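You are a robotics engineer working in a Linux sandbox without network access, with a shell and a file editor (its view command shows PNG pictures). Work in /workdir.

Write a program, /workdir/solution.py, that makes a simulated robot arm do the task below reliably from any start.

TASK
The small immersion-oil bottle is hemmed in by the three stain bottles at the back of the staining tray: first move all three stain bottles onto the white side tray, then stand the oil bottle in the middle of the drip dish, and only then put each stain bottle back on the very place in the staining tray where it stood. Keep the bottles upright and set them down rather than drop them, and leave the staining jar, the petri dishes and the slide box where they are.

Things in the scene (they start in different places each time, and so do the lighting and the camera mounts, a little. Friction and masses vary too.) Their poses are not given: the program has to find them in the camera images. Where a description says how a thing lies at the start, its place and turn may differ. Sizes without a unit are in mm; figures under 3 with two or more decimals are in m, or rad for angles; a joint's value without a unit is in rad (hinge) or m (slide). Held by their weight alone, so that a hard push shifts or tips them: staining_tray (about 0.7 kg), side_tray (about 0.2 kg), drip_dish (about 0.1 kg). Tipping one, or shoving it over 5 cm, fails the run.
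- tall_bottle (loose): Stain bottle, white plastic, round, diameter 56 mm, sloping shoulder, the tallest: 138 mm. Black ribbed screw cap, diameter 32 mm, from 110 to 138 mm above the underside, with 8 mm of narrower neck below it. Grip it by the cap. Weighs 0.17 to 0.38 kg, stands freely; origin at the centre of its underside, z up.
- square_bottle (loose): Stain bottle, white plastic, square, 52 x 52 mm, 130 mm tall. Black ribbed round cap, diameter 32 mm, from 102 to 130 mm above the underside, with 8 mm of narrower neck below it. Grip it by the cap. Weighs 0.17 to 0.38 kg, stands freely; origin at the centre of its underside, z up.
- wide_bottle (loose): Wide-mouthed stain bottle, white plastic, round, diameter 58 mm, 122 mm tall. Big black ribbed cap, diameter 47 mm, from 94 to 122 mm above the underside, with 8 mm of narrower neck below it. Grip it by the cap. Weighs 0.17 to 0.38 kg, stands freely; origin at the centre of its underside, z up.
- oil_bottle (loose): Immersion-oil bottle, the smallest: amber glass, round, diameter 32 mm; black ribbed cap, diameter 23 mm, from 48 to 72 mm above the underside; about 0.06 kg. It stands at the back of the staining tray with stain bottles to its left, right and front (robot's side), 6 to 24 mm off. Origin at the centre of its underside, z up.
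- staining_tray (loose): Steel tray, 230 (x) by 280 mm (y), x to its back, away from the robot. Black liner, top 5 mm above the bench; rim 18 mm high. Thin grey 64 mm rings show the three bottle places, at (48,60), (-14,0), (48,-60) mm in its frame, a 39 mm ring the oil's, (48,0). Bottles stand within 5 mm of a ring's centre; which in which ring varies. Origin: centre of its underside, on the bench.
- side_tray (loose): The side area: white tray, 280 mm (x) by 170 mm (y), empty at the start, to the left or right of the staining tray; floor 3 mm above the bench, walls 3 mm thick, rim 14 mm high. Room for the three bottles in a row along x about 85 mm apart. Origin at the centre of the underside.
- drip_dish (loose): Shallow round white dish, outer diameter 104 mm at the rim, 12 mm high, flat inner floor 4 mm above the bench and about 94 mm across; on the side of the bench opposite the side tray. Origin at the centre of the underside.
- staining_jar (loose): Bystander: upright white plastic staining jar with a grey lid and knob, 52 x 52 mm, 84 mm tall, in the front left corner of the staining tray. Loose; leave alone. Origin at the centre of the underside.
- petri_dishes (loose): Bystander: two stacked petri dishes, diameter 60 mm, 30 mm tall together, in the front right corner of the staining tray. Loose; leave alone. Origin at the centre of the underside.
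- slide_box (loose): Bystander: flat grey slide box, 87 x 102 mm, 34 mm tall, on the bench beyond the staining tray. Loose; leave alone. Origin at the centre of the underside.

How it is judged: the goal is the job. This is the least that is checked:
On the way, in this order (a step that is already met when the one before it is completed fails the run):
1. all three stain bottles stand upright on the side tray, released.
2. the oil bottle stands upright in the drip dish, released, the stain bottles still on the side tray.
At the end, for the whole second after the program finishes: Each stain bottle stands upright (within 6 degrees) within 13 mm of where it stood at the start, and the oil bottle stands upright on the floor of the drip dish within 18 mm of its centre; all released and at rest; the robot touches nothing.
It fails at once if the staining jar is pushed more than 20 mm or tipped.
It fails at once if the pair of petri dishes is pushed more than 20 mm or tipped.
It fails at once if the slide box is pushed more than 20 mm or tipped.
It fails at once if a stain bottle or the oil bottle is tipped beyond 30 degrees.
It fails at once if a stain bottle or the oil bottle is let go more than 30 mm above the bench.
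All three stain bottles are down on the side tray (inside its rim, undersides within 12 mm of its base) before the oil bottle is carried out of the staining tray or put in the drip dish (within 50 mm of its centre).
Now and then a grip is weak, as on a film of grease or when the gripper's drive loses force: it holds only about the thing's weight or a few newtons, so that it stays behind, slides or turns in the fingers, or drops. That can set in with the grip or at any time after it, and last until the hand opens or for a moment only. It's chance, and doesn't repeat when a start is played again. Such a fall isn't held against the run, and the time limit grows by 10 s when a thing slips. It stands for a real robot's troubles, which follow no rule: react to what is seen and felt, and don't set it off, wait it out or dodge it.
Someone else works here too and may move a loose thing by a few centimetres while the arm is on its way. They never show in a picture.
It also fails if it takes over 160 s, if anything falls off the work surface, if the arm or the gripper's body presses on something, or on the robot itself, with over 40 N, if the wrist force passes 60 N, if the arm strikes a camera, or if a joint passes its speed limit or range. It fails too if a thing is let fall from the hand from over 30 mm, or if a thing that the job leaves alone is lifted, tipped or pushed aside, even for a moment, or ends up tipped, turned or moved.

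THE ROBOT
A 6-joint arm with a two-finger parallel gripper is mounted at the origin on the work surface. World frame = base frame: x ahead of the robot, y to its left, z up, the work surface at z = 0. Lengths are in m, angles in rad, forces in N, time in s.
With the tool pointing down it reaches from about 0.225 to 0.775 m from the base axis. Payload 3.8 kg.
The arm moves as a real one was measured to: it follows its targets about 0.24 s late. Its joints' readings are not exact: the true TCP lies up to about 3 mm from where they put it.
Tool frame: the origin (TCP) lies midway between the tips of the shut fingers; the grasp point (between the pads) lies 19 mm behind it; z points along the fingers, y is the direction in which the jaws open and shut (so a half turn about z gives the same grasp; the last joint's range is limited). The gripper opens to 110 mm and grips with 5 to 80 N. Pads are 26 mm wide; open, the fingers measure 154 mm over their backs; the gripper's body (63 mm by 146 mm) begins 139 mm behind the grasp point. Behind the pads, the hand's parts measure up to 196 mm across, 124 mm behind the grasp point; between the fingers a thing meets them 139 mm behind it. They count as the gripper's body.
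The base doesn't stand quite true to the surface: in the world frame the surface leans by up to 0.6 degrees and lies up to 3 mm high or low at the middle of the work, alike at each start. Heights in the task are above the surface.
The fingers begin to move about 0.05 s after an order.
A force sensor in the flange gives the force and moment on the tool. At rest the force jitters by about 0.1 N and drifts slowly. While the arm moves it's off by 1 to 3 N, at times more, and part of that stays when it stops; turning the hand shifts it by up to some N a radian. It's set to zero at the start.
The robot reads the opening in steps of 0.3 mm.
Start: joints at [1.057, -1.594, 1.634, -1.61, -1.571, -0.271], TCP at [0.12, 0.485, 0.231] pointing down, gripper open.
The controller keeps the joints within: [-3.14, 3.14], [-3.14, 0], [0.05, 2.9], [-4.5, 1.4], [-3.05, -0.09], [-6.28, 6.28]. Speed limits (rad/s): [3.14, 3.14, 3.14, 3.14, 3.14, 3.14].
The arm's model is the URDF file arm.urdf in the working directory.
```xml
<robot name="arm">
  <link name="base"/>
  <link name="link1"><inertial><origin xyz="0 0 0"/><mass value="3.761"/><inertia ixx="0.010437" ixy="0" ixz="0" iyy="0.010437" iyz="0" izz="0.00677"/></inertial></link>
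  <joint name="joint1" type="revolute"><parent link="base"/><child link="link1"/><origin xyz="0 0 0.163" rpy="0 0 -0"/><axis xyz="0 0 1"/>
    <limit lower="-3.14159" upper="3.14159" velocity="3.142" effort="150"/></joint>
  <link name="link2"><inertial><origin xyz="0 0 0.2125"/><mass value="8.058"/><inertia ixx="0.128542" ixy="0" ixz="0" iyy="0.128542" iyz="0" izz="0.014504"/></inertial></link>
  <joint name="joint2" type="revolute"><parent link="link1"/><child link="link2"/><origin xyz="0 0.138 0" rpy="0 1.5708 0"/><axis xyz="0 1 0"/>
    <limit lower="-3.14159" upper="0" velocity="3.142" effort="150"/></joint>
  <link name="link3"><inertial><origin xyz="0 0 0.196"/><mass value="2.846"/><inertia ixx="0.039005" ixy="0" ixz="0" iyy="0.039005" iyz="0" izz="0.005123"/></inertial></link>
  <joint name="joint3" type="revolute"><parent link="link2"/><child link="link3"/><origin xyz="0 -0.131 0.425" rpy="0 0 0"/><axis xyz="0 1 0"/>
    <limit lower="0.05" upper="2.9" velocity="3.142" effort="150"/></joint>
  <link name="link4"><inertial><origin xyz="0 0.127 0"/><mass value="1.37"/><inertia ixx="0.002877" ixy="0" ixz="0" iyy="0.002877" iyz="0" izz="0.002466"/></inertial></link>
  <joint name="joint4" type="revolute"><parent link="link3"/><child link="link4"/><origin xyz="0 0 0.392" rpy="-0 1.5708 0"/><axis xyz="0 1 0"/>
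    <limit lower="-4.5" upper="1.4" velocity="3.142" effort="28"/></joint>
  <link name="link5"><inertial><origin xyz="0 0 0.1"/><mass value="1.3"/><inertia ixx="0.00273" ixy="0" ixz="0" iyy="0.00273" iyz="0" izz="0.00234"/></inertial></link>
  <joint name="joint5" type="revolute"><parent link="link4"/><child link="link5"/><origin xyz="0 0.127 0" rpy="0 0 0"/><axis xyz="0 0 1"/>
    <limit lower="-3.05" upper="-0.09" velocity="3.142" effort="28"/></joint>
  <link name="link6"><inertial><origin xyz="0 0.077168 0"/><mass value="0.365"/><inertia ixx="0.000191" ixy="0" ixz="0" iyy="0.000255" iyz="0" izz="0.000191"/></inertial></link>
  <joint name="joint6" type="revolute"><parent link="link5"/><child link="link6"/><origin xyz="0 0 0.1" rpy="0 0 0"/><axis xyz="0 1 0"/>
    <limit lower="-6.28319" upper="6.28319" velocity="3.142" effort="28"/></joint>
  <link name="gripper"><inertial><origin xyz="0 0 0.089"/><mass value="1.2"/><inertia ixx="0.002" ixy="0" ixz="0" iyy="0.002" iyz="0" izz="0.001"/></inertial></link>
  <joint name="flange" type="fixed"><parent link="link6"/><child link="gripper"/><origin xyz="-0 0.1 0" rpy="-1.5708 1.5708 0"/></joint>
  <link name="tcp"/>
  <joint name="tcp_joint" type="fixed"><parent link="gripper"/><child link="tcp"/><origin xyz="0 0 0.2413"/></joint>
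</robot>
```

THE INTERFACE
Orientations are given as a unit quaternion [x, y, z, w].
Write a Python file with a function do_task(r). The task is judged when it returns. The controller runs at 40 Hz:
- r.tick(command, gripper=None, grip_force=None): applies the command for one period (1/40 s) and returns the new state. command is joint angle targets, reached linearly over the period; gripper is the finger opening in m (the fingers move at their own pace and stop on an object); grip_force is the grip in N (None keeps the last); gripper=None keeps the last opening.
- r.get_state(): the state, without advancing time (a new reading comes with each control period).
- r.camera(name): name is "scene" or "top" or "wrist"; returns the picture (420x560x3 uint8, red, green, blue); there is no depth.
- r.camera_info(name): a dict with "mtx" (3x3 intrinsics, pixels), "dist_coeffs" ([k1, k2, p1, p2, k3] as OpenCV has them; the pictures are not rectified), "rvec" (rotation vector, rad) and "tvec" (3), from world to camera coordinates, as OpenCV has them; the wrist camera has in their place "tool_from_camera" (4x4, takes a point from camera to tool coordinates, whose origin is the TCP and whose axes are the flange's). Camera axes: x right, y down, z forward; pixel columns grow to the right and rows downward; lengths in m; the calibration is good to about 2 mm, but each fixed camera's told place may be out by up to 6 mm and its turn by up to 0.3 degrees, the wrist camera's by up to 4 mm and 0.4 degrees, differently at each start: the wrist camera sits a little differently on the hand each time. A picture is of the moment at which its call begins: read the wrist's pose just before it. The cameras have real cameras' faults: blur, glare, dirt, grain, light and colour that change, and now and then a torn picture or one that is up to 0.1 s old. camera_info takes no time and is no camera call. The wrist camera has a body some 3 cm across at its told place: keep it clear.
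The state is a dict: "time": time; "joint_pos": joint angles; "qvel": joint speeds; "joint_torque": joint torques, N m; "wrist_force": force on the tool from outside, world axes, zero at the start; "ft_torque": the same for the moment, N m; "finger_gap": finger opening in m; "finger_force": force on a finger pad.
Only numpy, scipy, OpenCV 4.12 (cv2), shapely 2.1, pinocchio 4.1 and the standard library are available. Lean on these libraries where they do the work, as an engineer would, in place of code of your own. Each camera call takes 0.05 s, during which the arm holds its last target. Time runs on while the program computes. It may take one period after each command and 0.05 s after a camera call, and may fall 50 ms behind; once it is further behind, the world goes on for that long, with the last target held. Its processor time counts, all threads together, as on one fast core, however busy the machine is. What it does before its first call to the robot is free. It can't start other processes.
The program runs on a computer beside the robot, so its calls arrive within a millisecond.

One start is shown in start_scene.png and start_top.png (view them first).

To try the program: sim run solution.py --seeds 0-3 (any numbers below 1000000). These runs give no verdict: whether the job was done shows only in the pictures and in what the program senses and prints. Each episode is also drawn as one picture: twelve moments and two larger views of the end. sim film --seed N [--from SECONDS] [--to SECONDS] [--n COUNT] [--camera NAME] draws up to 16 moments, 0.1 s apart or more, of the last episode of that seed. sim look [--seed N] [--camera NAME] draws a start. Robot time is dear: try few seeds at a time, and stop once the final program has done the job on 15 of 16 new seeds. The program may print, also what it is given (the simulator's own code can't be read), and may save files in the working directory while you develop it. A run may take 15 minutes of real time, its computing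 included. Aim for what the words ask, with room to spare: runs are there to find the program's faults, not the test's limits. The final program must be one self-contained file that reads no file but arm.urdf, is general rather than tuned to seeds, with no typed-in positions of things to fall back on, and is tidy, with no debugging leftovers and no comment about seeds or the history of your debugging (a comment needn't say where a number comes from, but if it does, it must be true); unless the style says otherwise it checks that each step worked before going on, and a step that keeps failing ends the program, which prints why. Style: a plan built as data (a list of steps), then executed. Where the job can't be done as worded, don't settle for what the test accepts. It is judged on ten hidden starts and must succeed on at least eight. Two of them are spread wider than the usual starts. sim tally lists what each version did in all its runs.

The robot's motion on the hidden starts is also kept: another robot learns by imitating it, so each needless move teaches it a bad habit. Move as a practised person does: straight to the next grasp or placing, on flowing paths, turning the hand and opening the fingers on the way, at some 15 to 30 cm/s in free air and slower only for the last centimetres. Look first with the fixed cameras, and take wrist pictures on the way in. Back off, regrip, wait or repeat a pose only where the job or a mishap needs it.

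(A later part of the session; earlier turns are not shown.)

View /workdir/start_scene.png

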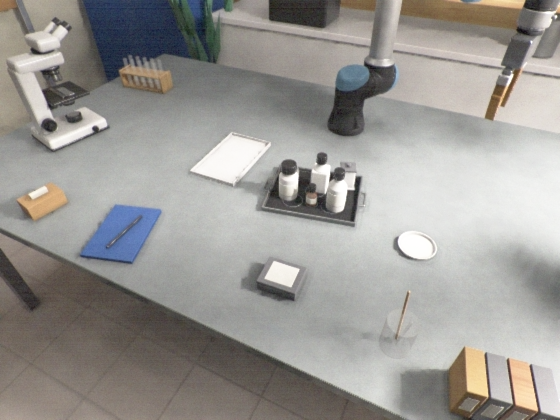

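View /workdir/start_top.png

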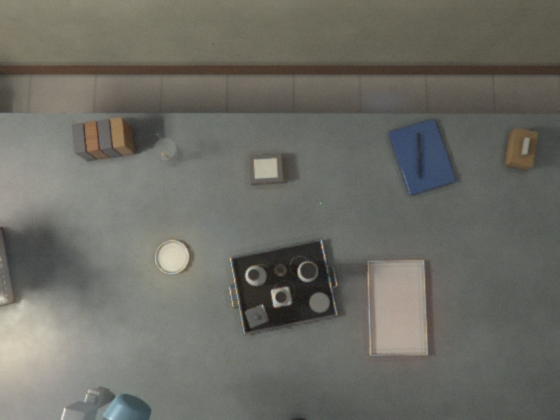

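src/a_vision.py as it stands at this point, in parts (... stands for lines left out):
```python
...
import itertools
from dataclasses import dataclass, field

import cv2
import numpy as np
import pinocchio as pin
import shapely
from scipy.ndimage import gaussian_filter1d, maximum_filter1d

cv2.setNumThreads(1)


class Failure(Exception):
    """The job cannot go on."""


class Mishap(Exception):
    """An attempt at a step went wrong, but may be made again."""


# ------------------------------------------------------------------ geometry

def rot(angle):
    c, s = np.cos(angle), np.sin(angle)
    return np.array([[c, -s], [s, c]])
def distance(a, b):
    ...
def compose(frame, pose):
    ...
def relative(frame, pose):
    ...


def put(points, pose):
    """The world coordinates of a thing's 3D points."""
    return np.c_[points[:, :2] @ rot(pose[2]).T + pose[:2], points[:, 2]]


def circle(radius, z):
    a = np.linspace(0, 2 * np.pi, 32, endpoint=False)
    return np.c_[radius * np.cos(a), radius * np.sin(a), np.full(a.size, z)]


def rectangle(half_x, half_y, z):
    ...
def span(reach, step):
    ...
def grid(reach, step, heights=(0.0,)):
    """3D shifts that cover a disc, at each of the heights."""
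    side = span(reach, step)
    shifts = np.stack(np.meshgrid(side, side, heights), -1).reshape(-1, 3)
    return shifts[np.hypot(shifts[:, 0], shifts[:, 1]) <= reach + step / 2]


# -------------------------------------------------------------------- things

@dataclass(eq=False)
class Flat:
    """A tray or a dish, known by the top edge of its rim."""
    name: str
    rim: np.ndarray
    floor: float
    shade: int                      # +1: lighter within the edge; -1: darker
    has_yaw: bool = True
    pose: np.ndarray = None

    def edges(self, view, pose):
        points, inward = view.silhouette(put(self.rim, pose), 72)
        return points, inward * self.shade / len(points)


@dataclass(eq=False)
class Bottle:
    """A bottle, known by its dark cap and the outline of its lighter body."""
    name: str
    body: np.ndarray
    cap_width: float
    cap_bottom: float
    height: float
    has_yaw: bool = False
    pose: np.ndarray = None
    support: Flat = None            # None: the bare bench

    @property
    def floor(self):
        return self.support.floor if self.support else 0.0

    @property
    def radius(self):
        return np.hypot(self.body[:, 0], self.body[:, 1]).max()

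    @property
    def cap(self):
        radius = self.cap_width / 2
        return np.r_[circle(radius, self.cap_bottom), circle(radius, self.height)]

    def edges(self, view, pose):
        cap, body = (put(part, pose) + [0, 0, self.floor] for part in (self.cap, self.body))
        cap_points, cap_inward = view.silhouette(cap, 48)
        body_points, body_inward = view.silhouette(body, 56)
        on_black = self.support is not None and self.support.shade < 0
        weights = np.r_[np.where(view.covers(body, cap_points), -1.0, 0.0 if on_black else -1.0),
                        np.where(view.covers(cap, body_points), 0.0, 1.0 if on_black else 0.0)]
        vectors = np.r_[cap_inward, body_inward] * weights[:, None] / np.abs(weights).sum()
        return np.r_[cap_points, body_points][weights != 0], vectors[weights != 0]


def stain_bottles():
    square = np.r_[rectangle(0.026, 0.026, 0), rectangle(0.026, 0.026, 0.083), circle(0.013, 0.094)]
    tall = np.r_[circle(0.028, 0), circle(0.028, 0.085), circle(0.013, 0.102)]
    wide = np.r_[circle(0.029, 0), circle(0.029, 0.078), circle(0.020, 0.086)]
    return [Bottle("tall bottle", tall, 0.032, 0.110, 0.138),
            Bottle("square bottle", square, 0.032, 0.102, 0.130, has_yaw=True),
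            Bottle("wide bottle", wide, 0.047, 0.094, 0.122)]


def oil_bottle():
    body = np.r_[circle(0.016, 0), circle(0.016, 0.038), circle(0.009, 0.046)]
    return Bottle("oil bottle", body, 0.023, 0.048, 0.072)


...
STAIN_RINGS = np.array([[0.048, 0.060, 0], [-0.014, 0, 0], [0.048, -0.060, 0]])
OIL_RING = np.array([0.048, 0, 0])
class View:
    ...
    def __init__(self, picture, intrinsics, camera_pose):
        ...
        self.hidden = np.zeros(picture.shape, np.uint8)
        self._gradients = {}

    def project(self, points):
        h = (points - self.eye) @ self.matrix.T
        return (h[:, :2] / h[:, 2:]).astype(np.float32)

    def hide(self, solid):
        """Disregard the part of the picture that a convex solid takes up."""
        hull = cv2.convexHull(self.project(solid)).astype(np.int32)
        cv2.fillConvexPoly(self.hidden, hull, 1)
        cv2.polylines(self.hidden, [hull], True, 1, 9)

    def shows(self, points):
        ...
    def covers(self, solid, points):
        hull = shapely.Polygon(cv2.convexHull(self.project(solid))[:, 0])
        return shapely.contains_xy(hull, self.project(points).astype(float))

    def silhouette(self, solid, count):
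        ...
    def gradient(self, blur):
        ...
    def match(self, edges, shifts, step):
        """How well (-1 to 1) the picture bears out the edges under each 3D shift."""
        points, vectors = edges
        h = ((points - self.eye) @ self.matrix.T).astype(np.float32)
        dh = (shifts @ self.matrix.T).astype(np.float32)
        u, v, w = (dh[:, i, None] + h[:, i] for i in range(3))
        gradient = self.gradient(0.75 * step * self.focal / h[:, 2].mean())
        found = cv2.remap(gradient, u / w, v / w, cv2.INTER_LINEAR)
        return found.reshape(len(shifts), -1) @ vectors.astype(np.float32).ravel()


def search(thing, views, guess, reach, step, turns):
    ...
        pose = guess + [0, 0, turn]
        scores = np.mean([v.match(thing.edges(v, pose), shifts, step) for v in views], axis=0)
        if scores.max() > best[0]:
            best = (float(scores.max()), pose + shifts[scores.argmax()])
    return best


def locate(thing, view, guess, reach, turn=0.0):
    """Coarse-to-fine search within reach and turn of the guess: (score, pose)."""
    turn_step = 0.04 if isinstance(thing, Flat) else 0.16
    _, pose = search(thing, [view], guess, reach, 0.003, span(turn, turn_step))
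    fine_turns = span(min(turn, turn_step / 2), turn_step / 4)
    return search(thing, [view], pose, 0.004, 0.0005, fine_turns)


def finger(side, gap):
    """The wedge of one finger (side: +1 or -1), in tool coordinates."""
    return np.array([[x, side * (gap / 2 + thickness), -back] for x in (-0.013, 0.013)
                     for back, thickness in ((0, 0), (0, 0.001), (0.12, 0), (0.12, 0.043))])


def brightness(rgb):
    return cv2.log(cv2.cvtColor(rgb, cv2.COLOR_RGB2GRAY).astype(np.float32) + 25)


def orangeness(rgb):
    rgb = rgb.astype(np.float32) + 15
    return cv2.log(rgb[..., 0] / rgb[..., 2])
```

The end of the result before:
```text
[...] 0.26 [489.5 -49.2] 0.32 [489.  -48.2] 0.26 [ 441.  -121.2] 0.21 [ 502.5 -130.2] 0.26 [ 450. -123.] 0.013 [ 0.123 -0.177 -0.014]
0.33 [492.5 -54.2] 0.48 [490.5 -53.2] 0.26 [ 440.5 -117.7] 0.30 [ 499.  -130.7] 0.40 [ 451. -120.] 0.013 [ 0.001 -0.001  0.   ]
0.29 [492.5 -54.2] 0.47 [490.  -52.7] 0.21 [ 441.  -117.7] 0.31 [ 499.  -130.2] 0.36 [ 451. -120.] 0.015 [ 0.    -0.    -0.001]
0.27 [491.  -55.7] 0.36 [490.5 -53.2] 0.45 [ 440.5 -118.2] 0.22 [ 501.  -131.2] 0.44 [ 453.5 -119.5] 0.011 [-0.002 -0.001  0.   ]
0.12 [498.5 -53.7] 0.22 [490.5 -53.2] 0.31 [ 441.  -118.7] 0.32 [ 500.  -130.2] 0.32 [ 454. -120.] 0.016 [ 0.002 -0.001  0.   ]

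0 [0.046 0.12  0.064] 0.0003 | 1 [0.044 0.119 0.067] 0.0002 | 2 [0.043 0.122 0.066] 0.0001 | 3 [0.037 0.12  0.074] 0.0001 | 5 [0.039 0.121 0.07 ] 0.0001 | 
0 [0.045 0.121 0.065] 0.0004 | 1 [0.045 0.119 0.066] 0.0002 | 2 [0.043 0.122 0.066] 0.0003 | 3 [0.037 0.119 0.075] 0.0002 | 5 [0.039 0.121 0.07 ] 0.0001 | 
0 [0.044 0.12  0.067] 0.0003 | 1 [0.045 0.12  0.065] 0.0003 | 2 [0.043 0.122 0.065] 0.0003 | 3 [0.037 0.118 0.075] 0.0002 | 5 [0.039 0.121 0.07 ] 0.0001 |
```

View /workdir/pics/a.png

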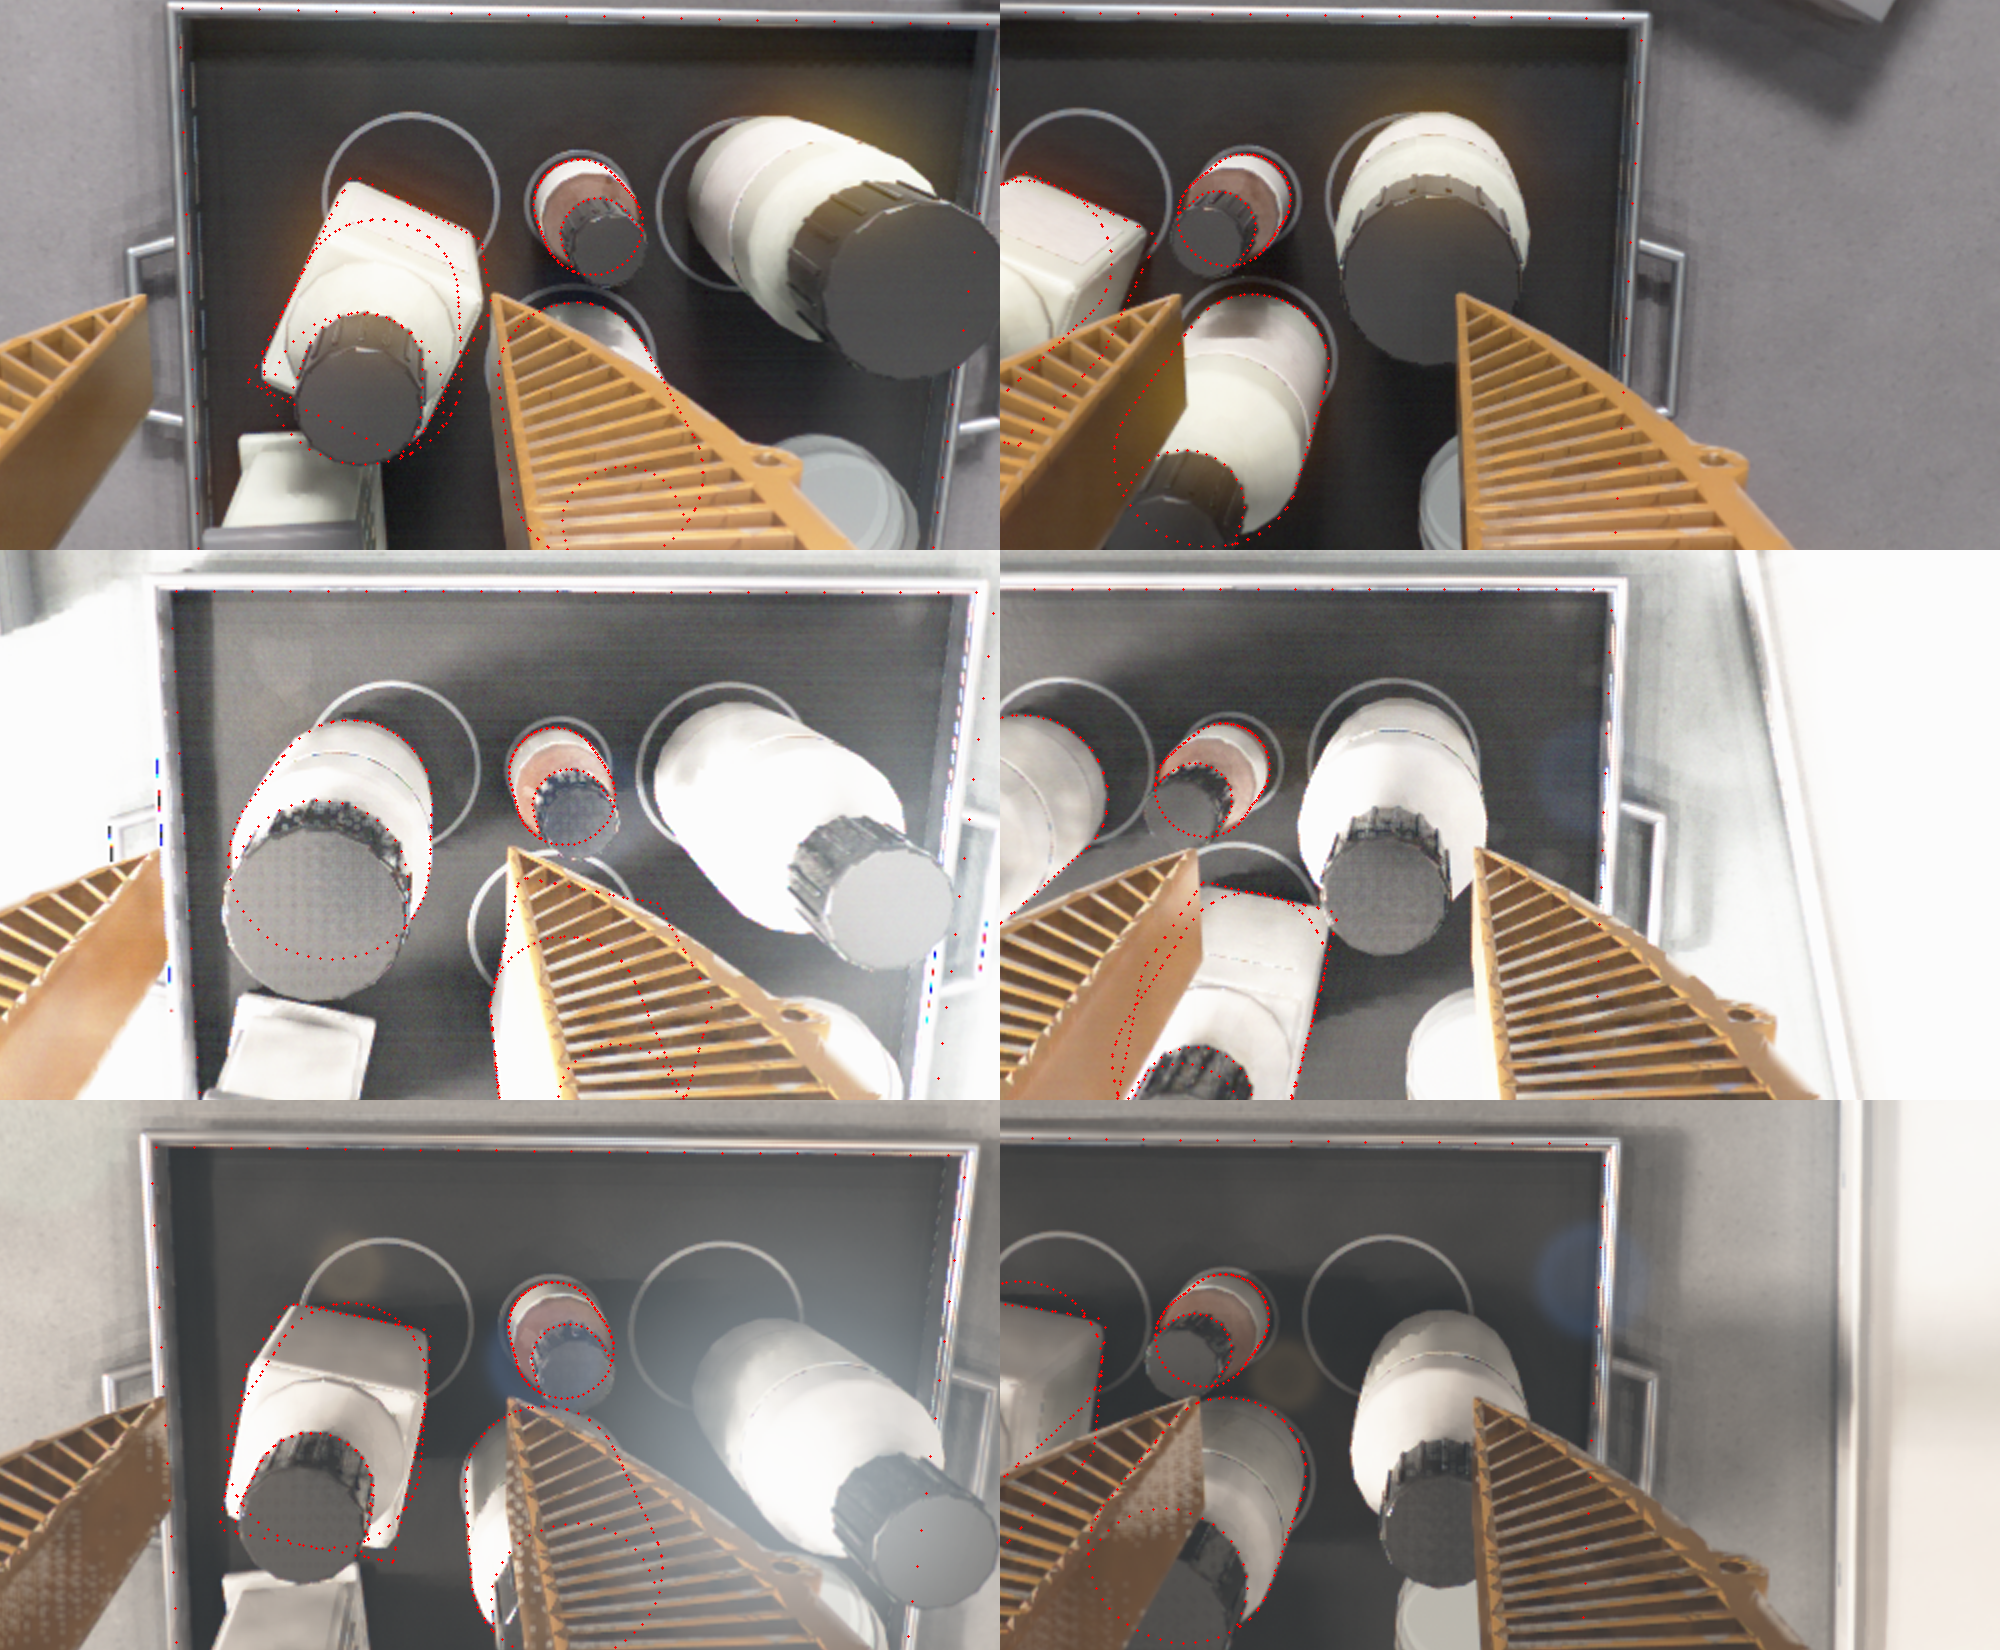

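```bash
cd /workdir; python3 - <<'E'
s=open('src/a_vision.py').read()
s=s.replace('''    square = np.r_[rectangle(0.026, 0.026, 0), rectangle(0.026, 0.026, 0.083), circle(0.013, 0.094)]
''','''    square = np.concatenate([rectangle(*halves, z) for z in (0, 0.083)
                             for halves in ((0.026, 0.0235), (0.0235, 0.026))])
''')
a=s.index('def locate(');b=s.index('def brightness')
s=s[:a]+'''def locate(thing, view, guess, reach, turn=0.0):
    """Coarse-to-fine search within reach and turn of the guess: (score, pose)."""
    turn_step = 0.006 / thing.radius
    _, pose = search(thing, [view], guess, reach, 0.003, span(turn, turn_step))
    turns = span(min(turn, turn_step / 2), turn_step / 4)
    _, pose = search(thing, [view], pose, min(reach, 0.005), 0.001, turns)
    return search(thing, [view], pose, 0.001, 0.00025, [0.0])


def finger(side, gap):
    """The wedge of one finger (side: +1 or -1), in tool coordinates."""
    return np.array([[x, side * (gap / 2 + thickness), -back] for x in (-0.0125, 0.0125)
                     for back, thickness in ((0, 0), (0, 0.0015), (0.12, 0), (0.12, 0.058))])


'''+s[b:]
s=s.replace("0.75 * step * self.focal","0.75 * max(step, 0.0015) * self.focal")
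s=s.replace('''    pose: np.ndarray = None

    def edges(self, view, pose):
        points''','''    pose: np.ndarray = None

    @property
    def radius(self):
        return np.hypot(self.rim[:, 0], self.rim[:, 1]).max()

    def edges(self, view, pose):
        points''')
# one base class for all things
a=s.index('@dataclass(eq=False)\nclass Flat');b=s.index('    @property\n    def cap(self)')
s=s[:a]+'''@dataclass(eq=False)
class Thing:
    """Something known by the outline of a convex body."""
    name: str
    body: np.ndarray
    shade: int = 1                  # +1: lighter within the outline; -1: darker
    has_yaw: bool = False
    floor: float = 0.0              # height at which other things stand on it
    support: "Thing" = None         # None: the bare bench
    pose: np.ndarray = None

    @property
    def base(self):
        return self.support.floor if self.support else 0.0

    @property
    def top(self):
        return self.base + self.body[:, 2].max()

    @property
    def radius(self):
        return np.hypot(self.body[:, 0], self.body[:, 1]).max()

    def footprint(self):
        return hull(put(self.body, self.pose))

    def edges(self, view, pose):
        """3D outline points and, weighted, the way the picture should brighten at each."""
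        points, inward = view.silhouette(put(self.body, pose) + [0, 0, self.base], 72)
        return points, inward * self.shade / len(points)


@dataclass(eq=False)
class Bottle(Thing):
    """A bottle, known by its dark cap and, against black, its lighter body."""
    cap_width: float = 0.0
    cap_bottom: float = 0.0
    height: float = 0.0

    @property
    def top(self):
        return self.base + self.height

'''+s[b:]
s=s.replace("[0, 0, self.floor] for part","[0, 0, self.base] for part")
s=s.replace('tall, 0.032, 0.110, 0.138)','tall, cap_width=0.032, cap_bottom=0.110, height=0.138)').replace('square, 0.032, 0.102, 0.130, has_yaw=True)','square, cap_width=0.032, cap_bottom=0.102, height=0.130,\n                   has_yaw=True)').replace('wide, 0.047, 0.094, 0.122)','wide, cap_width=0.047, cap_bottom=0.094, height=0.122)').replace('body, 0.023, 0.048, 0.072)','body, cap_width=0.023, cap_bottom=0.048, height=0.072)')
s=s.replace('''def circle(''','''def hull(points):
    """The convex outline of points, seen from above."""
    return shapely.Polygon(cv2.convexHull(points[:, :2].astype(np.float32))[:, 0])


def circle(''',1)
s=s.replace('''        hull = cv2.convexHull(self.project(solid)).astype(np.int32)
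        cv2.fillConvexPoly(self.hidden, hull, 1)
        cv2.polylines(self.hidden, [hull], True, 1, 9)''','''        outline = cv2.convexHull(self.project(solid)).astype(np.int32)
        cv2.fillConvexPoly(self.hidden, outline, 1)
        cv2.polylines(self.hidden, [outline], True, 1, 9)''')
s=s.replace('''        hull = shapely.Polygon(cv2.convexHull(self.project(solid))[:, 0])
        return shapely.contains_xy(hull, self.project(points).astype(float))''','''        return shapely.contains_xy(hull(self.project(solid)), self.project(points).astype(float))''')
open('src/a_vision.py','w').write(s)
E
cat > src/b_arm.py <<'E'


class Cameras:
    """Turns the robot's pictures into Views."""

    EXPOSURE_LAG = 0.018            # the middle of an exposure precedes the call

    def __init__(self, robot, arm):
        self.robot, self.arm = robot, arm
        self.intrinsics, self.maps, self.mounts = {}, {}, {}
        for name in ("top", "scene", "wrist"):
            info = robot.camera_info(name)
            self.intrinsics[name] = matrix = np.array(info["mtx"], float)
            self.maps[name] = cv2.initUndistortRectifyMap(
                matrix, np.array(info["dist_coeffs"]), None, matrix, (560, 420), cv2.CV_32FC1)
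            if name == "wrist":
                self.mounts[name] = np.array(info["tool_from_camera"], float)
            else:
                told = pin.SE3(pin.exp3(np.ravel(info["rvec"])), np.ravel(info["tvec"]))
                self.mounts[name] = told.inverse().homogeneous

    def _picture(self, name, count):
        shots = [self.robot.camera(name) for _ in range(count)]
        rgb = shots[0] if count == 1 else np.sort(shots, axis=0)[count // 2]
        return cv2.remap(rgb, *self.maps[name], cv2.INTER_LINEAR, borderMode=cv2.BORDER_REPLICATE)

    def fixed(self, name, count=1):
        picture = brightness(self._picture(name, count))
        return View(picture, self.intrinsics[name], self.mounts[name])

    def wrist(self):
        """A wrist view, fingers masked out; its `tool` is the tool's pose at the time."""
        state = self.robot.get_state()
        picture = brightness(self._picture("wrist", 1))
        tool = self.arm.tool_pose(state["joint_pos"] - self.EXPOSURE_LAG * state["qvel"])
        view = View(picture, self.intrinsics["wrist"], tool @ self.mounts["wrist"])
        view.tool = tool
        for side in (1, -1):
            view.hide(finger(side, state["finger_gap"]) @ tool[:3, :3].T + tool[:3, 3])
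        return view

    def calibrate_wrist(self):
        """Correct the wrist camera's told place by where it sees the fingertips."""
        gap = self.robot.get_state()["finger_gap"]
        picture = orangeness(self._picture("wrist", 1))
        view = View(picture, self.intrinsics["wrist"], self.mounts["wrist"])
        outlines = [view.silhouette(finger(side, gap), 300) for side in (1, -1)]
        points, inward = map(np.concatenate, zip(*outlines))
        tips = view.shows(points) & (points[:, 2] > -0.05)
        edges = points[tips], inward[tips] / tips.sum()
        shift = np.zeros(3)
        for reach, step in ((0.007, 0.001), (0.0015, 0.0003)):
            shifts = shift + grid(reach, step, span(0.6 * reach, step))
            scores = view.match(edges, shifts, step)
            shift = shifts[scores.argmax()]
        if scores.max() > SEEN:
            self.mounts["wrist"][:3, 3] -= shift


# -------------------------------------------------------------------- motion

PERIOD = 1 / 40
LEAD = 0.11                         # targets run this far ahead, to offset the arm's lag
ACCELERATION = 0.8
TURN_RATE = 1.3


class Arm:
    """The arm, with the hand pointing down."""

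    def __init__(self, robot):
        self.model = pin.buildModelFromUrdf("arm.urdf")
        self.data = self.model.createData()
        self.frame = self.model.getFrameId("tcp")
        self.robot = robot
        self.state = robot.get_state()
        self.joints = np.array(self.state["joint_pos"], float)
        self.target = self.hand()

    def tool_pose(self, joints):
        pin.framesForwardKinematics(self.model, self.data, np.asarray(joints, float))
        return self.data.oMf[self.frame].homogeneous

    def hand(self):
        """The measured hand pose. At yaw 0 the jaws move along y, the camera is at +x."""
        tool = self.tool_pose(self.state["joint_pos"])
        return np.r_[tool[:3, 3], np.arctan2(-tool[1, 0], -tool[0, 0])]

    def solve(self, hand):
        c, s = np.cos(hand[3]), np.sin(hand[3])
        rotation = np.array([[-c, -s, 0], [-s, c, 0], [0, 0, -1]])
        joints = self.joints.copy()
        for _ in range(20):
            tool = self.tool_pose(joints)
            error = np.r_[hand[:3] - tool[:3, 3], pin.log3(rotation @ tool[:3, :3].T)]
            if np.abs(error).max() < 1e-6:
                return joints
            jacobian = pin.computeFrameJacobian(self.model, self.data, joints, self.frame,
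                                                pin.LOCAL_WORLD_ALIGNED)
            joints += np.linalg.solve(jacobian, error)
        raise Failure(f"the arm cannot reach {hand[:3].round(3)}")

    def tick(self, hand=None, lead=0.0, opening=None, force=None):
        if hand is not None:
            self.target = hand
        self.joints = self.solve(self.target + lead)
        self.state = self.robot.tick(self.joints, opening, force)


def line(start, end):
    """Hand poses about a millimetre apart."""
    return np.linspace(start, end, int(np.linalg.norm((end - start)[:3]) / 0.001) + 2)


def arc_length(points):
    return np.r_[0, np.cumsum(np.linalg.norm(np.diff(points, axis=0), axis=1))]


def arch(start, track, end):
    """Hand poses up from start, along the 3D track and down to end, corners rounded."""
    corners = np.r_[[start[:3]], track, [end[:3]]]
    along = arc_length(corners)
    at = np.linspace(0, along[-1], int(along[-1] / 0.001) + 2)
    points = np.stack([np.interp(at, along, axis) for axis in corners.T], -1)
    turned = np.interp(at, [along[1], along[-2] + 0.001], [0, 1])
    poses = np.c_[points, start[3] + (end[3] - start[3]) * turned]
    padded = np.pad(poses, ((50, 50), (0, 0)), "reflect", reflect_type="odd")
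    return gaussian_filter1d(padded, 13, axis=0, truncate=2.5)[50:-50]


class Move:
    """Follows a path tick by tick; its end can be re-aimed and held off meanwhile."""

    def __init__(self, arm, path, speed, end_speed, creep=0.0):
        self.arm, self.path = arm, path
        self.along = arc_length(path * [1, 1, 1, 0.02])
        self.along += np.arange(len(path)) * 1e-7
        tangent = np.gradient(path, self.along, axis=0)
        bend = np.linalg.norm(np.gradient(tangent[:, :3], self.along, axis=0), axis=1)
        to_go = self.along[-1] - self.along
        limit = np.minimum.reduce([np.full(len(path), speed),
                                   np.sqrt(ACCELERATION / (bend + 1e-6)),
                                   TURN_RATE / (np.abs(tangent[:, 3]) + 1e-6),
                                   end_speed + 5 * np.maximum(to_go - creep, 0)])
        braking = np.minimum.accumulate((limit ** 2 - 2 * ACCELERATION * to_go)[::-1])[::-1]
        self.limit = np.sqrt(braking + 2 * ACCELERATION * to_go)
        self.covered = self.speed = 0.0
        self.hold_off = 0.0         # stop this far short of the end
        self.wanted_offset, self.offset, self.offset_rate = np.zeros((3, 4))
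        self.time = arm.robot.get_state()["time"] - PERIOD

    @property
    def remaining(self):
        return self.along[-1] - self.covered

    @property
    def off_aim(self):
        return np.linalg.norm((self.wanted_offset - self.offset)[:3])

    @property
    def done(self):
        return self.remaining < 1e-4 and self.off_aim < 0.001

    def aim(self, point):
        self.wanted_offset = np.r_[point[:3] - self.path[-1, :3], 0]

    def step(self, before_picture=False, opening=None):
        """One tick. A picture holds the target still, so the tick before it leads further."""
        now = self.arm.robot.get_state()["time"]
        periods = int(np.clip(round((now - self.time) / PERIOD), 1, 3))
        self.time = now
        pose = self.arm.target
        for _ in range(periods):
            previous, pose = pose, self._advance()
        lead = (pose - previous) * (LEAD / PERIOD + before_picture)
        self.arm.tick(pose, lead, opening)

    def _advance(self):
        room = max(self.remaining - self.hold_off, 0.0)
        change = ACCELERATION * PERIOD
        wanted = min(np.interp(self.covered, self.along, self.limit),
                     np.sqrt(ACCELERATION * room), room / PERIOD)
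        self.speed = np.clip(wanted, self.speed - 2 * change, self.speed + change)
        self.covered = min(self.covered + self.speed * PERIOD, self.along[-1])
        pull = 110 * (self.wanted_offset - self.offset) - 19 * self.offset_rate
        self.offset_rate = self.offset_rate + np.clip(pull * PERIOD, -change, change)
        self.offset = self.offset + self.offset_rate * PERIOD
        share = min(1.0, self.covered / (0.6 * self.along[-1]))
        pose = np.array([np.interp(self.covered, self.along, axis) for axis in self.path.T])
        return pose + share * self.offset


def curves(start, end):
    """Smooth ways across the bench from start to end, shortest first."""
    chord = end - start
    handles = [rot(angle) @ chord * size for size in (0.33, 0.6)
               for angle in span(1.6, 0.4) if angle or size < 0.5]
    t = np.linspace(0, 1, 60)[:, None]
    ways = [(1 - t) ** 3 * start + 3 * t * (1 - t) ** 2 * (start + out)
            + 3 * t ** 2 * (1 - t) * (end - back) + t ** 3 * end
            for out, back in itertools.product(handles, repeat=2)]
    return sorted(ways, key=lambda way: arc_length(way)[-1])


def ramped(way, needed):
    """A 3D track over the way that slopes up to and down from the needed heights."""
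    along = arc_length(way)
    needed = np.minimum(np.maximum.accumulate(needed), np.maximum.accumulate(needed[::-1])[::-1])
    return np.c_[way, (needed - 0.5 * np.abs(along - along[:, None])).max(axis=1)]


def reach_track(start, end, bottle, standing):
    """The empty hand's straight track to above a bottle, clear of all that stands."""
    way = np.linspace(start[:2], end[:2], 60)
    needed = np.full(len(way), bottle.top + 0.05)
    needed[0] = max(needed[0], start[2])
    for thing in standing:
        near = np.linalg.norm(way - thing.pose[:2], axis=1) < 0.09
        needed[near] = np.maximum(needed[near], thing.top + 0.035)
    track = ramped(way, needed)
    track[:, 2] = np.maximum(track[:, 2], np.linspace(track[0, 2], track[-1, 2], len(way)))
    return track


def carry_track(bottle, start, end, obstacles):
    """The track of a carried bottle's underside: low, and round things rather than over."""
    outline = np.array(bottle.footprint().simplify(0.0005).exterior.coords) - bottle.pose[:2]
    zones = []
    for thing in obstacles:
        corners = np.array(thing.footprint().simplify(0.0005).exterior.coords)
        zone = hull((corners[:, None] - outline).reshape(-1, 2))
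        zones.append((zone, zone.distance(shapely.points([start[:2], end[:2]])), thing.top))
    best_cost, best = np.inf, None
    for way in curves(start[:2], end[:2]):
        length = arc_length(way)[-1]
        if length >= best_cost:
            break
        from_ends = np.linalg.norm(way[:, None] - way[[0, -1]], axis=2)
        points, needed = shapely.points(way), np.full(len(way), CARRY_HEIGHT)
        for zone, end_gaps, top in zones:
            # A bottle that starts or ends close to a neighbour has to draw away from it.
            gap = np.minimum((end_gaps - 0.002 + 0.15 * from_ends).min(axis=1), CARRY_GAP)
            close = shapely.dwithin(zone, points, np.maximum(gap, 0))
            needed[close] = np.maximum(needed[close], top + 0.025)
        cost = length + 3.5 * (needed.max() - CARRY_HEIGHT)
        if cost < best_cost:
            best_cost, best = cost, (way, needed)
    return ramped(*best)
E
cat > src/c_task.py <<'E'


# --------------------------------------------------------------------- bench

class Bench:
    """Where everything is, first found with the fixed cameras."""

    def __init__(self, cameras):
        self.tray = Thing("staining tray", rectangle(0.110, 0.135, 0.018), -1, True, floor=0.005)
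        self.side_tray = Thing("side tray", rectangle(0.140, 0.085, 0.014), 1, True, floor=0.003)
        self.dish = Thing("drip dish", circle(0.052, 0.012), floor=0.004)
        jar = np.r_[rectangle(0.026, 0.026, 0), rectangle(0.027, 0.027, 0.075), circle(0.007, 0.084)]
        self.jar = Thing("staining jar", jar, has_yaw=True)
        self.stains, self.oil = stain_bottles(), oil_bottle()
        self.holders = [self.tray, self.side_tray, self.dish]
        self.standing = self.stains + [self.oil, self.jar]
        for thing in self.standing:
            thing.support = self.tray

        top, scene = cameras.fixed("top", 3), cameras.fixed("scene", 3)
        self.scene_error = {}       # how far off the scene camera sees each holder
        self._find_holders(top, scene)
        self._find_contents(top)
        self.homes = {b: relative(self.tray.pose, b.pose) for b in self.stains}
        self.aligned = False
        self.rumours = {}           # moves seen in one picture only, so far

    def _find_holders(self, top, scene):
        within_reach = np.array([0.5, 0.0, 0.0]), 0.62
        for thing in self.holders:
            _, rough = search(thing, [top, scene], *within_reach, 0.012, span(0.7, 0.1))
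            (score, thing.pose), (scene_score, scene_pose) = (
                locate(thing, view, rough, 0.025, 0.1) for view in (top, scene))
            if max(score, scene_score) < SEEN:
                raise Mishap(f"the {thing.name} is not to be seen")
            self.scene_error[thing] = scene_pose - thing.pose

    def _find_contents(self, top):
        rings = [compose(self.tray.pose, ring) for ring in STAIN_RINGS]
        fits = [[locate(b, top, ring, 0.05, np.pi / 4) for ring in rings] for b in self.stains]
        options = [[row[i] for row, i in zip(fits, order)]
                   for order in itertools.permutations(range(3))]
        options = [option for option in options if min(score for score, _ in option) > SEEN
                   and all(distance(a[1], b[1]) > 0.045
                           for a, b in itertools.combinations(option, 2))]
        if not options:
            raise Mishap("the three stain bottles are not to be seen in the staining tray")
        best = max(options, key=lambda option: sum(score for score, _ in option))
        for bottle, (_, pose) in zip(self.stains, best):
            bottle.pose = pose
            top.hide(put(bottle.body, pose), margin=1)
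        _, self.oil.pose = locate(self.oil, top, compose(self.tray.pose, OIL_RING), 0.03)
        front_left = compose(self.tray.pose, self.tray.body[1] * [0.65, 0.7, 0])
        _, self.jar.pose = locate(self.jar, top, front_left, 0.03, np.pi / 4)

    def align(self, view):
        """Take the top camera's error out of all poses, by a wrist view of the tray."""
        fits = [(thing, *locate(thing, view, thing.pose, 0.021))
                for thing in [self.tray, self.oil] + self.stains]
        errors = np.array([pose - thing.pose for thing, score, pose in fits if score > SEEN])
        groups = [errors[np.linalg.norm(errors - error, axis=1) < 0.004] for error in errors]
        agreed = max(groups, key=len, default=[])
        if len(agreed) >= 2:
            self.aligned = True
            for thing in self.holders + self.standing:
                thing.pose = thing.pose + np.median(agreed, axis=0)
            for thing in self.holders:
                self.scene_error[thing] -= np.median(agreed, axis=0)
        dbg('align', [round(f[1], 2) for f in fits], (errors * 1e3).round(1).tolist())

    def notice_move(self, holder, view, error=0.0):
        """Follow a holder, and what stands on it, once two pictures show it elsewhere."""
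        expected = holder.pose + error
        stayed, _ = locate(holder, view, expected, 0.003)
        score, pose = locate(holder, view, expected, 0.065, 0.2)
        dbg('notice', holder.name, round(stayed, 2), round(score, 2), ((pose - expected) * 1e3).round(1))
        rumour = self.rumours.pop(holder, None)
        if score < SEEN or stayed > 0.75 * score:
            return False
        pose = pose - error
        if rumour is None or distance(pose, rumour) > 0.006:
            self.rumours[holder] = pose
            return False
        for thing in self.standing:
            if thing.support is holder:
                thing.pose = compose(pose, relative(holder.pose, thing.pose))
        print(f"The {holder.name} has been moved by {1000 * distance(pose, holder.pose):.0f} mm.")
        holder.pose = pose
        return True

    def others(self, bottle):
        return [thing for thing in self.standing if thing is not bottle]

    def finger_room(self, bottle, place, yaw):
        """The gap between the open fingers, round a bottle at a place, and its neighbours."""
        jaws = hull(put(rectangle(0.013, opening_for(bottle) / 2 + 0.022, 0), np.r_[place[:2], yaw]))
        tips, gaps = bottle.top - GRIP_DEPTH, [np.inf]
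        for thing in self.others(bottle):
            if thing.top > tips - 0.005:
                cap_only = isinstance(thing, Bottle) and tips > thing.cap_bottom - 0.012
                gaps.append(jaws.distance(hull(put(thing.cap if cap_only else thing.body, thing.pose))))
        return min(gaps)


def opening_for(bottle):
    return bottle.cap_width + 0.028


# ---------------------------------------------------------------------- plan

@dataclass
class Step:
    """Stand a bottle at a spot given in a holder's frame."""
    bottle: Bottle
    holder: Thing
    spot: np.ndarray
    keeps_yaw: bool = True          # False: the bottle takes the spot's yaw

    def goal(self):
        goal = compose(self.holder.pose, self.spot)
        if self.keeps_yaw or not self.bottle.has_yaw:
            goal[2] = self.bottle.pose[2]
        else:
            goal[2] -= np.pi / 2 * round((goal[2] - self.bottle.pose[2]) / (np.pi / 2))
        return goal


def make_plan(bench):
    """Clear the stain bottles, nearest the side tray first; they return in reverse."""
    side = np.sign(relative(bench.tray.pose, bench.side_tray.pose)[1])
    order = sorted(bench.stains, key=lambda bottle: -side * bench.homes[bottle][1])
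    row = [np.array([x, 0.0, 0.0]) for x in (0.0, -0.085, 0.085)]
    return ([Step(bottle, bench.side_tray, spot) for bottle, spot in zip(order, row)]
            + [Step(bench.oil, bench.dish, np.zeros(3))]
            + [Step(bottle, bench.tray, bench.homes[bottle], False) for bottle in order[::-1]])


# ----------------------------------------------------------------- execution

class Worker:
    """Carries out steps, checking each stage by sight and feel."""

    def __init__(self, arm, cameras, bench):
        self.arm, self.cameras, self.bench = arm, cameras, bench

    def do(self, step):
        dbg('STEP', step.bottle.name, step.holder.name)
        self.reach(step)
        self.grip(step.bottle)
        self.carry(step)
        self.release(step)

    def grasp_yaw(self, step):
        """The hand yaw that turns least and leaves the fingers room at both ends."""
        bottle, goal, present = step.bottle, step.goal(), self.arm.target[3]

        def cost(yaw):
            room = min(self.bench.finger_room(bottle, bottle.pose, yaw),
                       self.bench.finger_room(bottle, goal, yaw + goal[2] - bottle.pose[2]))
            return (150 * max(0.014 - room, 0) + abs(yaw - self.bench.tray.pose[2])
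                    + 0.8 * abs(yaw - present))

        return min(self.bench.tray.pose[2] + span(1.5, 0.15), key=cost)

    def reach(self, step):
        """Bring the open fingers round the cap, steering by wrist pictures on the way in."""
        arm, bench, bottle = self.arm, self.bench, step.bottle
        depth = min(GRIP_DEPTH, bottle.height - bottle.cap_bottom - 0.002)
        end = np.r_[bottle.pose[:2], bottle.top - depth, self.grasp_yaw(step)]
        track = reach_track(arm.target, end, bottle, bench.standing)
        move = Move(arm, arch(arm.target, track, end), FREE_SPEED, 0.04)
        sure, last_seen, misses, next_look = False, None, 0, 0.0
        while not move.done:
            move.hold_off = 0.0 if sure and move.off_aim < 0.004 else depth + 0.012
            look = 0.012 < move.remaining < 0.11 and arm.state["time"] >= next_look
            move.step(look, opening_for(bottle) if move.covered > 0.04 or look else None)
            if not look:
                continue
            view = self.cameras.wrist()
            next_look = arm.state["time"] + 0.14
            if not bench.aligned and move.remaining < 0.07:
                bench.align(view)
            score, pose = locate(bottle, view, bottle.pose, 0.05, 0.3 if bottle.support is bench.tray else 0)
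            dbg('reach', round(arm.state['time'], 2), round(move.remaining, 3), round(score, 2), ((pose - bottle.pose) * 1e3).round(1))
            if score > SEEN:
                sure = last_seen is not None and distance(pose, last_seen) < 0.004
                last_seen = pose
                move.aim(np.r_[pose[:2], end[2]])
            misses += not sure
            if misses > 12:
                raise Mishap(f"the {bottle.name} is not where it was")
        bottle.pose = last_seen

    def grip(self, bottle):
        arm = self.arm
        for _ in range(30):
            gap = arm.state["finger_gap"]
            arm.tick(opening=0.0, force=GRIP_FORCE)
            if abs(arm.state["finger_gap"] - gap) < 0.0004 and arm.state["finger_force"] > 0.6 * GRIP_FORCE:
                break
        dbg('grip', arm.state["finger_gap"], arm.state["finger_force"], (arm.hand() - arm.target) * 1e3)
        if abs(arm.state["finger_gap"] - bottle.cap_width) > 0.005:
            raise Mishap(f"the fingers did not close on the cap of the {bottle.name}")
        bottle.pose = np.r_[arm.target[:2], bottle.pose[2]]
        home = self.bench.homes.get(bottle)
        here = relative(self.bench.tray.pose, bottle.pose)
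        if home is not None and distance(here, home) < 0.007:
            dbg('home', (here - home) * 1e3)
            home[:] = here

    def carry(self, step):
        arm, bench, bottle = self.arm, self.bench, step.bottle
        hang = arm.target[2] - bottle.base
        goal = step.goal()
        end = np.r_[goal[:2], step.holder.floor + hang - 0.008, arm.target[3] + goal[2] - bottle.pose[2]]
        track = carry_track(bottle, arm.target, end, bench.others(bottle)) + [0, 0, hang]
        dbg('track', round(arc_length(track[:, :2])[-1] - distance(arm.target, end), 3), (track[:, 2].max() - hang).round(3))
        move = Move(arm, arch(arm.target, track, end), CARRY_SPEED, 0.018, creep=0.013)
        forces, next_look = [], 0.0
        while not move.done:
            look = 0.03 < move.remaining < 0.2 and arm.state["time"] >= next_look
            move.step(look)
            forces.append(arm.state["wrist_force"][2])
            if arm.state["finger_gap"] < bottle.cap_width - 0.006:
                raise Mishap(f"the {bottle.name} slipped out")
            if move.remaining < 0.03 and forces[-1] > np.median(forces[-16:]) + 3.0:
                dbg('contact', round(arm.state['time'], 2), (arm.hand()[2] - end[2] - 0.008) * 1e3)
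                arm.tick(np.r_[arm.target[:2], arm.hand()[2], arm.target[3]])
                return
            if look:
                next_look = arm.state["time"] + 0.3
                bench.notice_move(step.holder, self.cameras.fixed("scene"), bench.scene_error[step.holder])
                move.step(True)
                view = self.cameras.wrist()
                score, pose = locate(step.holder, view, step.holder.pose, 0.05, 0.1)
                dbg('   wrist', round(move.remaining, 3), round(score, 2), ((pose - step.holder.pose) * 1e3).round(1))
        raise Mishap("no contact")

    def release(self, step):
        arm, bottle = self.arm, step.bottle
        for _ in range(30):
            arm.tick(opening=opening_for(bottle))
            if arm.state["finger_gap"] > opening_for(bottle) - 0.008:
                break
        bottle.pose, bottle.support = step.goal(), step.holder
        score, pose = locate(bottle, self.cameras.wrist(), bottle.pose, 0.02)
        dbg('placed', round(score, 2), ((pose - bottle.pose) * 1e3).round(1))


def do_task(r):
    arm = Arm(r)
    cameras = Cameras(r, arm)
    bench = Bench(cameras)
    cameras.calibrate_wrist()
    worker = Worker(arm, cameras, bench)
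    for step in make_plan(bench):
        worker.do(step)
E
python3 - <<'E'
s=open('src/a_vision.py').read()
s=s.replace('''cv2.setNumThreads(1)
''','''cv2.setNumThreads(1)

FREE_SPEED = 0.30
CARRY_SPEED = 0.25
CARRY_HEIGHT = 0.050                # of the underside: clears rims, petri dishes and slide box
CARRY_GAP = 0.014                   # kept from the taller things
GRIP_DEPTH = 0.026                  # of the fingertips below the top of a cap
GRIP_FORCE = 30.0
SEEN = 0.25                         # least match score that counts as a sighting
''')
s=s.replace("def hide(self, solid):","def hide(self, solid, margin=4):").replace("[outline], True, 1, 9)","[outline], True, 1, 2 * margin)\n        self._gradients.clear()")
open('src/a_vision.py','w').write(s)
E
cat > src/z_dev.py <<'E'

import pickle, hashlib, traceback
def dbg(*a): print(*a)
np.set_printoptions(precision=3, suppress=True)
_real = do_task
class Rec:
    def __init__(s, r): s.r=r; s.log=[]; s.pics=[]; s.get_state=r.get_state; s.camera_info=r.camera_info
    def tick(s,q,g=None,f=None):
        st=s.r.tick(q,g,f); s.log.append((np.array(q),g,st)); return st
    def camera(s,n):
        st=s.r.get_state(); im=s.r.camera(n); s.pics.append((n,st,im)); return im
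def do_task(r):
    import builtins
    R=Rec(r); h=hashlib.md5(np.array(r.camera_info('top')['tvec']).tobytes()).hexdigest()[:6]; lines=[]
    globals()['dbg']=lambda *a: lines.append((R.log[-1][2]['time'] if R.log else 0,a))
    def pr(*a): builtins.print('%.1f'%r.get_state()['time'],*a); dbg('PRINT',*a)
    globals()['print']=pr
    builtins.print('id',h)
    try: _real(R)
    except Exception: builtins.print(traceback.format_exc()[-700:])
    finally:
        open(f'data/r_{h}.txt','w').write('\n'.join('%.2f '%t+' '.join(map(str,a)) for t,a in lines)+'\n')
        try: R.camera('scene'); R.camera('top'); R.camera('wrist')
        except BaseException: pass
        pickle.dump(dict(log=R.log,pics=R.pics,info=INFO(r)),open(f'data/r_{h}.pkl','wb'))
def INFO(r):
    try: return {n:r.camera_info(n) for n in('top','scene','wrist')}
    except BaseException: return None
E
cat > build.sh <<'E'
cat src/a_vision.py src/b_arm.py src/c_task.py > /tmp/all.py
cat /tmp/all.py src/z_dev.py > dev.py
grep -v '^ *dbg(' /tmp/all.py > solution.py
E
sh build.sh; sim run dev.py --seeds 0; cat data/r_7520c7.txt
```

```text
seed 0: ran (44.14 s, 0.62 s of it while the program computed)
  peaks (forces smoothed over 0.04 s; joint_speed as a share of its limit): {'wrist_N': 16.16, 'joint_speed': 0.26}
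  printed:
    id 7520c7
seed 0 drawn, picture: /workdir/pics/film_24_0.png
1 run
0.00 STEP tall bottle side tray
3.73 reach 3.73 0.099 0.32 [-7.8  7.3  0. ]
3.91 reach 3.91 0.071 0.44 [-5.5  2.5  0. ]
4.08 align [0.4, 0.54, 0.59, 0.4, 0.56] [[-3.0, -2.0, 0.0], [-5.0, -0.8, 0.0], [-4.2, -1.8, 0.0], [-5.0, -1.0, 0.0], [-6.5, -0.8, 0.0]]
4.08 reach 4.08 0.051 0.59 [ 0.8 -0.8  0. ]
4.26 reach 4.26 0.039 0.57 [ 0.8 -1.3  0. ]
4.43 reach 4.43 0.02 0.58 [ 0.5 -1.3  0. ]
4.91 grip 0.029014 30.004757260903716 [ 0.03   0.026  0.157 -0.012]
4.91 home [ 0.775 -1.055  0.   ]
4.91 track -0.0 0.05
5.68 notice side tray 0.37 0.38 [ 0.8 -1.8 18.3]
5.76    wrist 0.175 0.09 [ 1.2 31.5  9.2]
6.01 notice side tray 0.37 0.4 [ 0.2  7.8 45.8]
6.08    wrist 0.093 0.24 [ 1.  -0.2 -9.2]
6.33 notice side tray 0.36 0.37 [ 0.   7.8 18.3]
6.41    wrist 0.041 0.28 [ 0.2 -1.8  0. ]
7.26 contact 7.26 -1.0906512250952947
7.46 placed 0.55 [ 3.  -2.2  0. ]
7.46 STEP square bottle side tray
8.98 reach 8.98 0.099 0.44 [ 1.  -5.  85.6]
9.16 reach 9.16 0.072 0.39 [ -0.2  -2.5 214. ]
9.33 reach 9.33 0.047 0.55 [ 0.2 -2.   0. ]
9.51 reach 9.51 0.018 0.57 [ 0.  -1.5  0. ]
9.96 grip 0.029014 30.00683807535097 [ 0.071 -0.124  0.252 -0.036]
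9.96 home [ 0.387 -1.584  0.   ]
9.96 track -0.0 0.05
11.06 notice side tray 0.31 0.33 [-0.5 -3.  45.8]
11.13    wrist 0.171 0.11 [  6.  -10.    9.2]
11.38 notice side tray 0.39 0.39 [0.  7.8 9.2]
11.46    wrist 0.09 0.15 [4.2 6.5 0. ]
11.73 notice side tray 0.34 0.35 [0.  7.  9.2]
11.81    wrist 0.035 0.2 [-32.   -3.2   9.2]
12.66 contact 12.66 -1.6331899006861093
12.86 placed 0.55 [ 2.8 -2.   0. ]
12.86 STEP wide bottle side tray
14.76 reach 14.76 0.099 0.36 [-6.2 -9.7  0. ]
14.93 reach 14.93 0.071 0.41 [-4.2 -4.5  0. ]
15.11 reach 15.11 0.051 0.5 [-2. -1.  0.]
15.28 reach 15.28 0.039 0.54 [-1.5 -1.   0. ]
15.46 reach 15.46 0.02 0.53 [-1.8 -1.   0. ]
15.93 grip 0.044336 30.00502545037307 [ 0.054 -0.092  0.244 -0.036]
15.93 home [-1.482 -1.382  0.   ]
15.93 track 0.044 0.05
17.38 notice side tray 0.29 0.3 [ 1.  -2.2 27.5]
17.46    wrist 0.169 0.09 [-1.2 28.5 18.3]
17.71 notice side tray 0.33 0.37 [ 1.   9.2 27.5]
17.78    wrist 0.088 0.26 [ 0.  -0.2  0. ]
18.06 notice side tray 0.33 0.36 [ 0.5  8.  36.6]
18.13    wrist 0.034 0.36 [ 0.5 -2.   9.2]
18.93 contact 18.93 -1.1216113140473314
19.13 placed 0.49 [ 3.5 -2.8  0. ]
19.13 STEP oil bottle drip dish
20.66 reach 20.66 0.099 0.32 [-0.5 -9.   0. ]
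20.83 reach 20.83 0.069 0.4 [ 0.5 -1.5  0. ]
21.01 reach 21.01 0.047 0.51 [-0.5 -1.8  0. ]
21.18 reach 21.18 0.02 0.51 [-0.5 -1.   0. ]
21.66 grip 0.019886 30.000890457595233 [ 0.055 -0.034  0.238 -0.   ]
21.66 track -0.0 0.05
23.23 notice drip dish 0.44 0.44 [0.2 0.2 0. ]
23.31    wrist 0.172 0.19 [ -0.5 -14.5   0. ]
23.56 notice drip dish 0.47 0.47 [0. 0. 0.]
23.63    wrist 0.091 0.17 [ -0.2 -12.    0. ]
23.88 notice drip dish 0.34 0.34 [0. 0. 0.]
23.96    wrist 0.039 0.32 [ 0.2 -4.8  0. ]
24.68 contact 24.68 1.1830679923645477
24.88 placed 0.35 [-3.2  2.   0. ]
24.88 STEP wide bottle staining tray
27.98 reach 27.98 0.099 0.33 [2.5 0.  0. ]
28.16 reach 28.16 0.072 0.4 [ 2.2 -2.   0. ]
28.33 reach 28.33 0.047 0.49 [ 2.2 -1.5  0. ]
28.51 reach 28.51 0.019 0.52 [ 2.5 -2.   0. ]
28.98 grip 0.044336 29.973195501370355 [-0.003 -0.021  0.059 -0.012]
28.98 track 0.0 0.05
30.26 notice staining tray 0.51 0.51 [-0.2  0.5  0. ]
30.33    wrist 0.172 0.25 [ 3.  -3.8  8.6]
30.58 notice staining tray 0.48 0.48 [-0.2  0.5  0. ]
30.66    wrist 0.091 0.32 [3.5 0.5 0. ]
30.93 notice staining tray 0.54 0.54 [0.  0.5 0. ]
31.01    wrist 0.035 0.37 [3.  1.8 0. ]
31.68 contact 31.68 1.3289339908219913
31.88 placed 0.54 [-2.   1.8  0. ]
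31.88 STEP square bottle staining tray
33.81 reach 33.81 0.1 0.2 [1.8 2.  0. ]
33.98 reach 33.98 0.072 0.43 [ 2.  -0.8  0. ]
34.16 reach 34.16 0.051 0.49 [ 1.8 -1.2  0. ]
34.33 reach 34.33 0.023 0.56 [ 1. -1.  0.]
34.83 grip 0.029014 29.99605805031024 [ 0.055 -0.004  0.232  0.012]
34.83 track 0.0 0.05
35.93 notice staining tray 0.58 0.58 [-0.2  0.8  0. ]
36.01    wrist 0.172 0.12 [ 0.8 -2.  25.8]
36.26 notice staining tray 0.53 0.53 [0.  0.5 0. ]
36.33    wrist 0.091 0.17 [ 6.2 -3.   8.6]
36.58 notice staining tray 0.54 0.54 [0.5 0.3 8.6]
36.66    wrist 0.039 0.19 [ 2.8 -0.5  0. ]
37.33 contact 37.33 1.8904924798341174
37.53 placed 0.5 [-1.5  0.8  0. ]
37.53 STEP tall bottle staining tray
39.08 reach 39.08 0.1 0.36 [ 1.2 -0.2  0. ]
39.26 reach 39.26 0.072 0.42 [ 1.5 -2.5  0. ]
39.43 reach 39.43 0.048 0.53 [ 2.  -1.2  0. ]
39.61 reach 39.61 0.019 0.57 [ 2. -2.  0.]
40.08 grip 0.029014 29.99062253802549 [-0.004 -0.034  0.125 -0.024]
40.08 track 0.0 0.05
40.88 notice staining tray 0.5 0.5 [0.  0.5 0. ]
40.96    wrist 0.17 0.17 [ 0.5 -3.8 17.2]
41.21 notice staining tray 0.49 0.49 [0.  0.5 0. ]
41.28    wrist 0.089 0.21 [ -5.  -33.8   0. ]
41.53 notice staining tray 0.44 0.44 [0. 0. 0.]
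41.61    wrist 0.037 0.35 [ 2.8 -2.3  0. ]
42.31 contact 42.31 1.2809939817594387
42.51 placed 0.45 [-2.   1.3  0. ]
```

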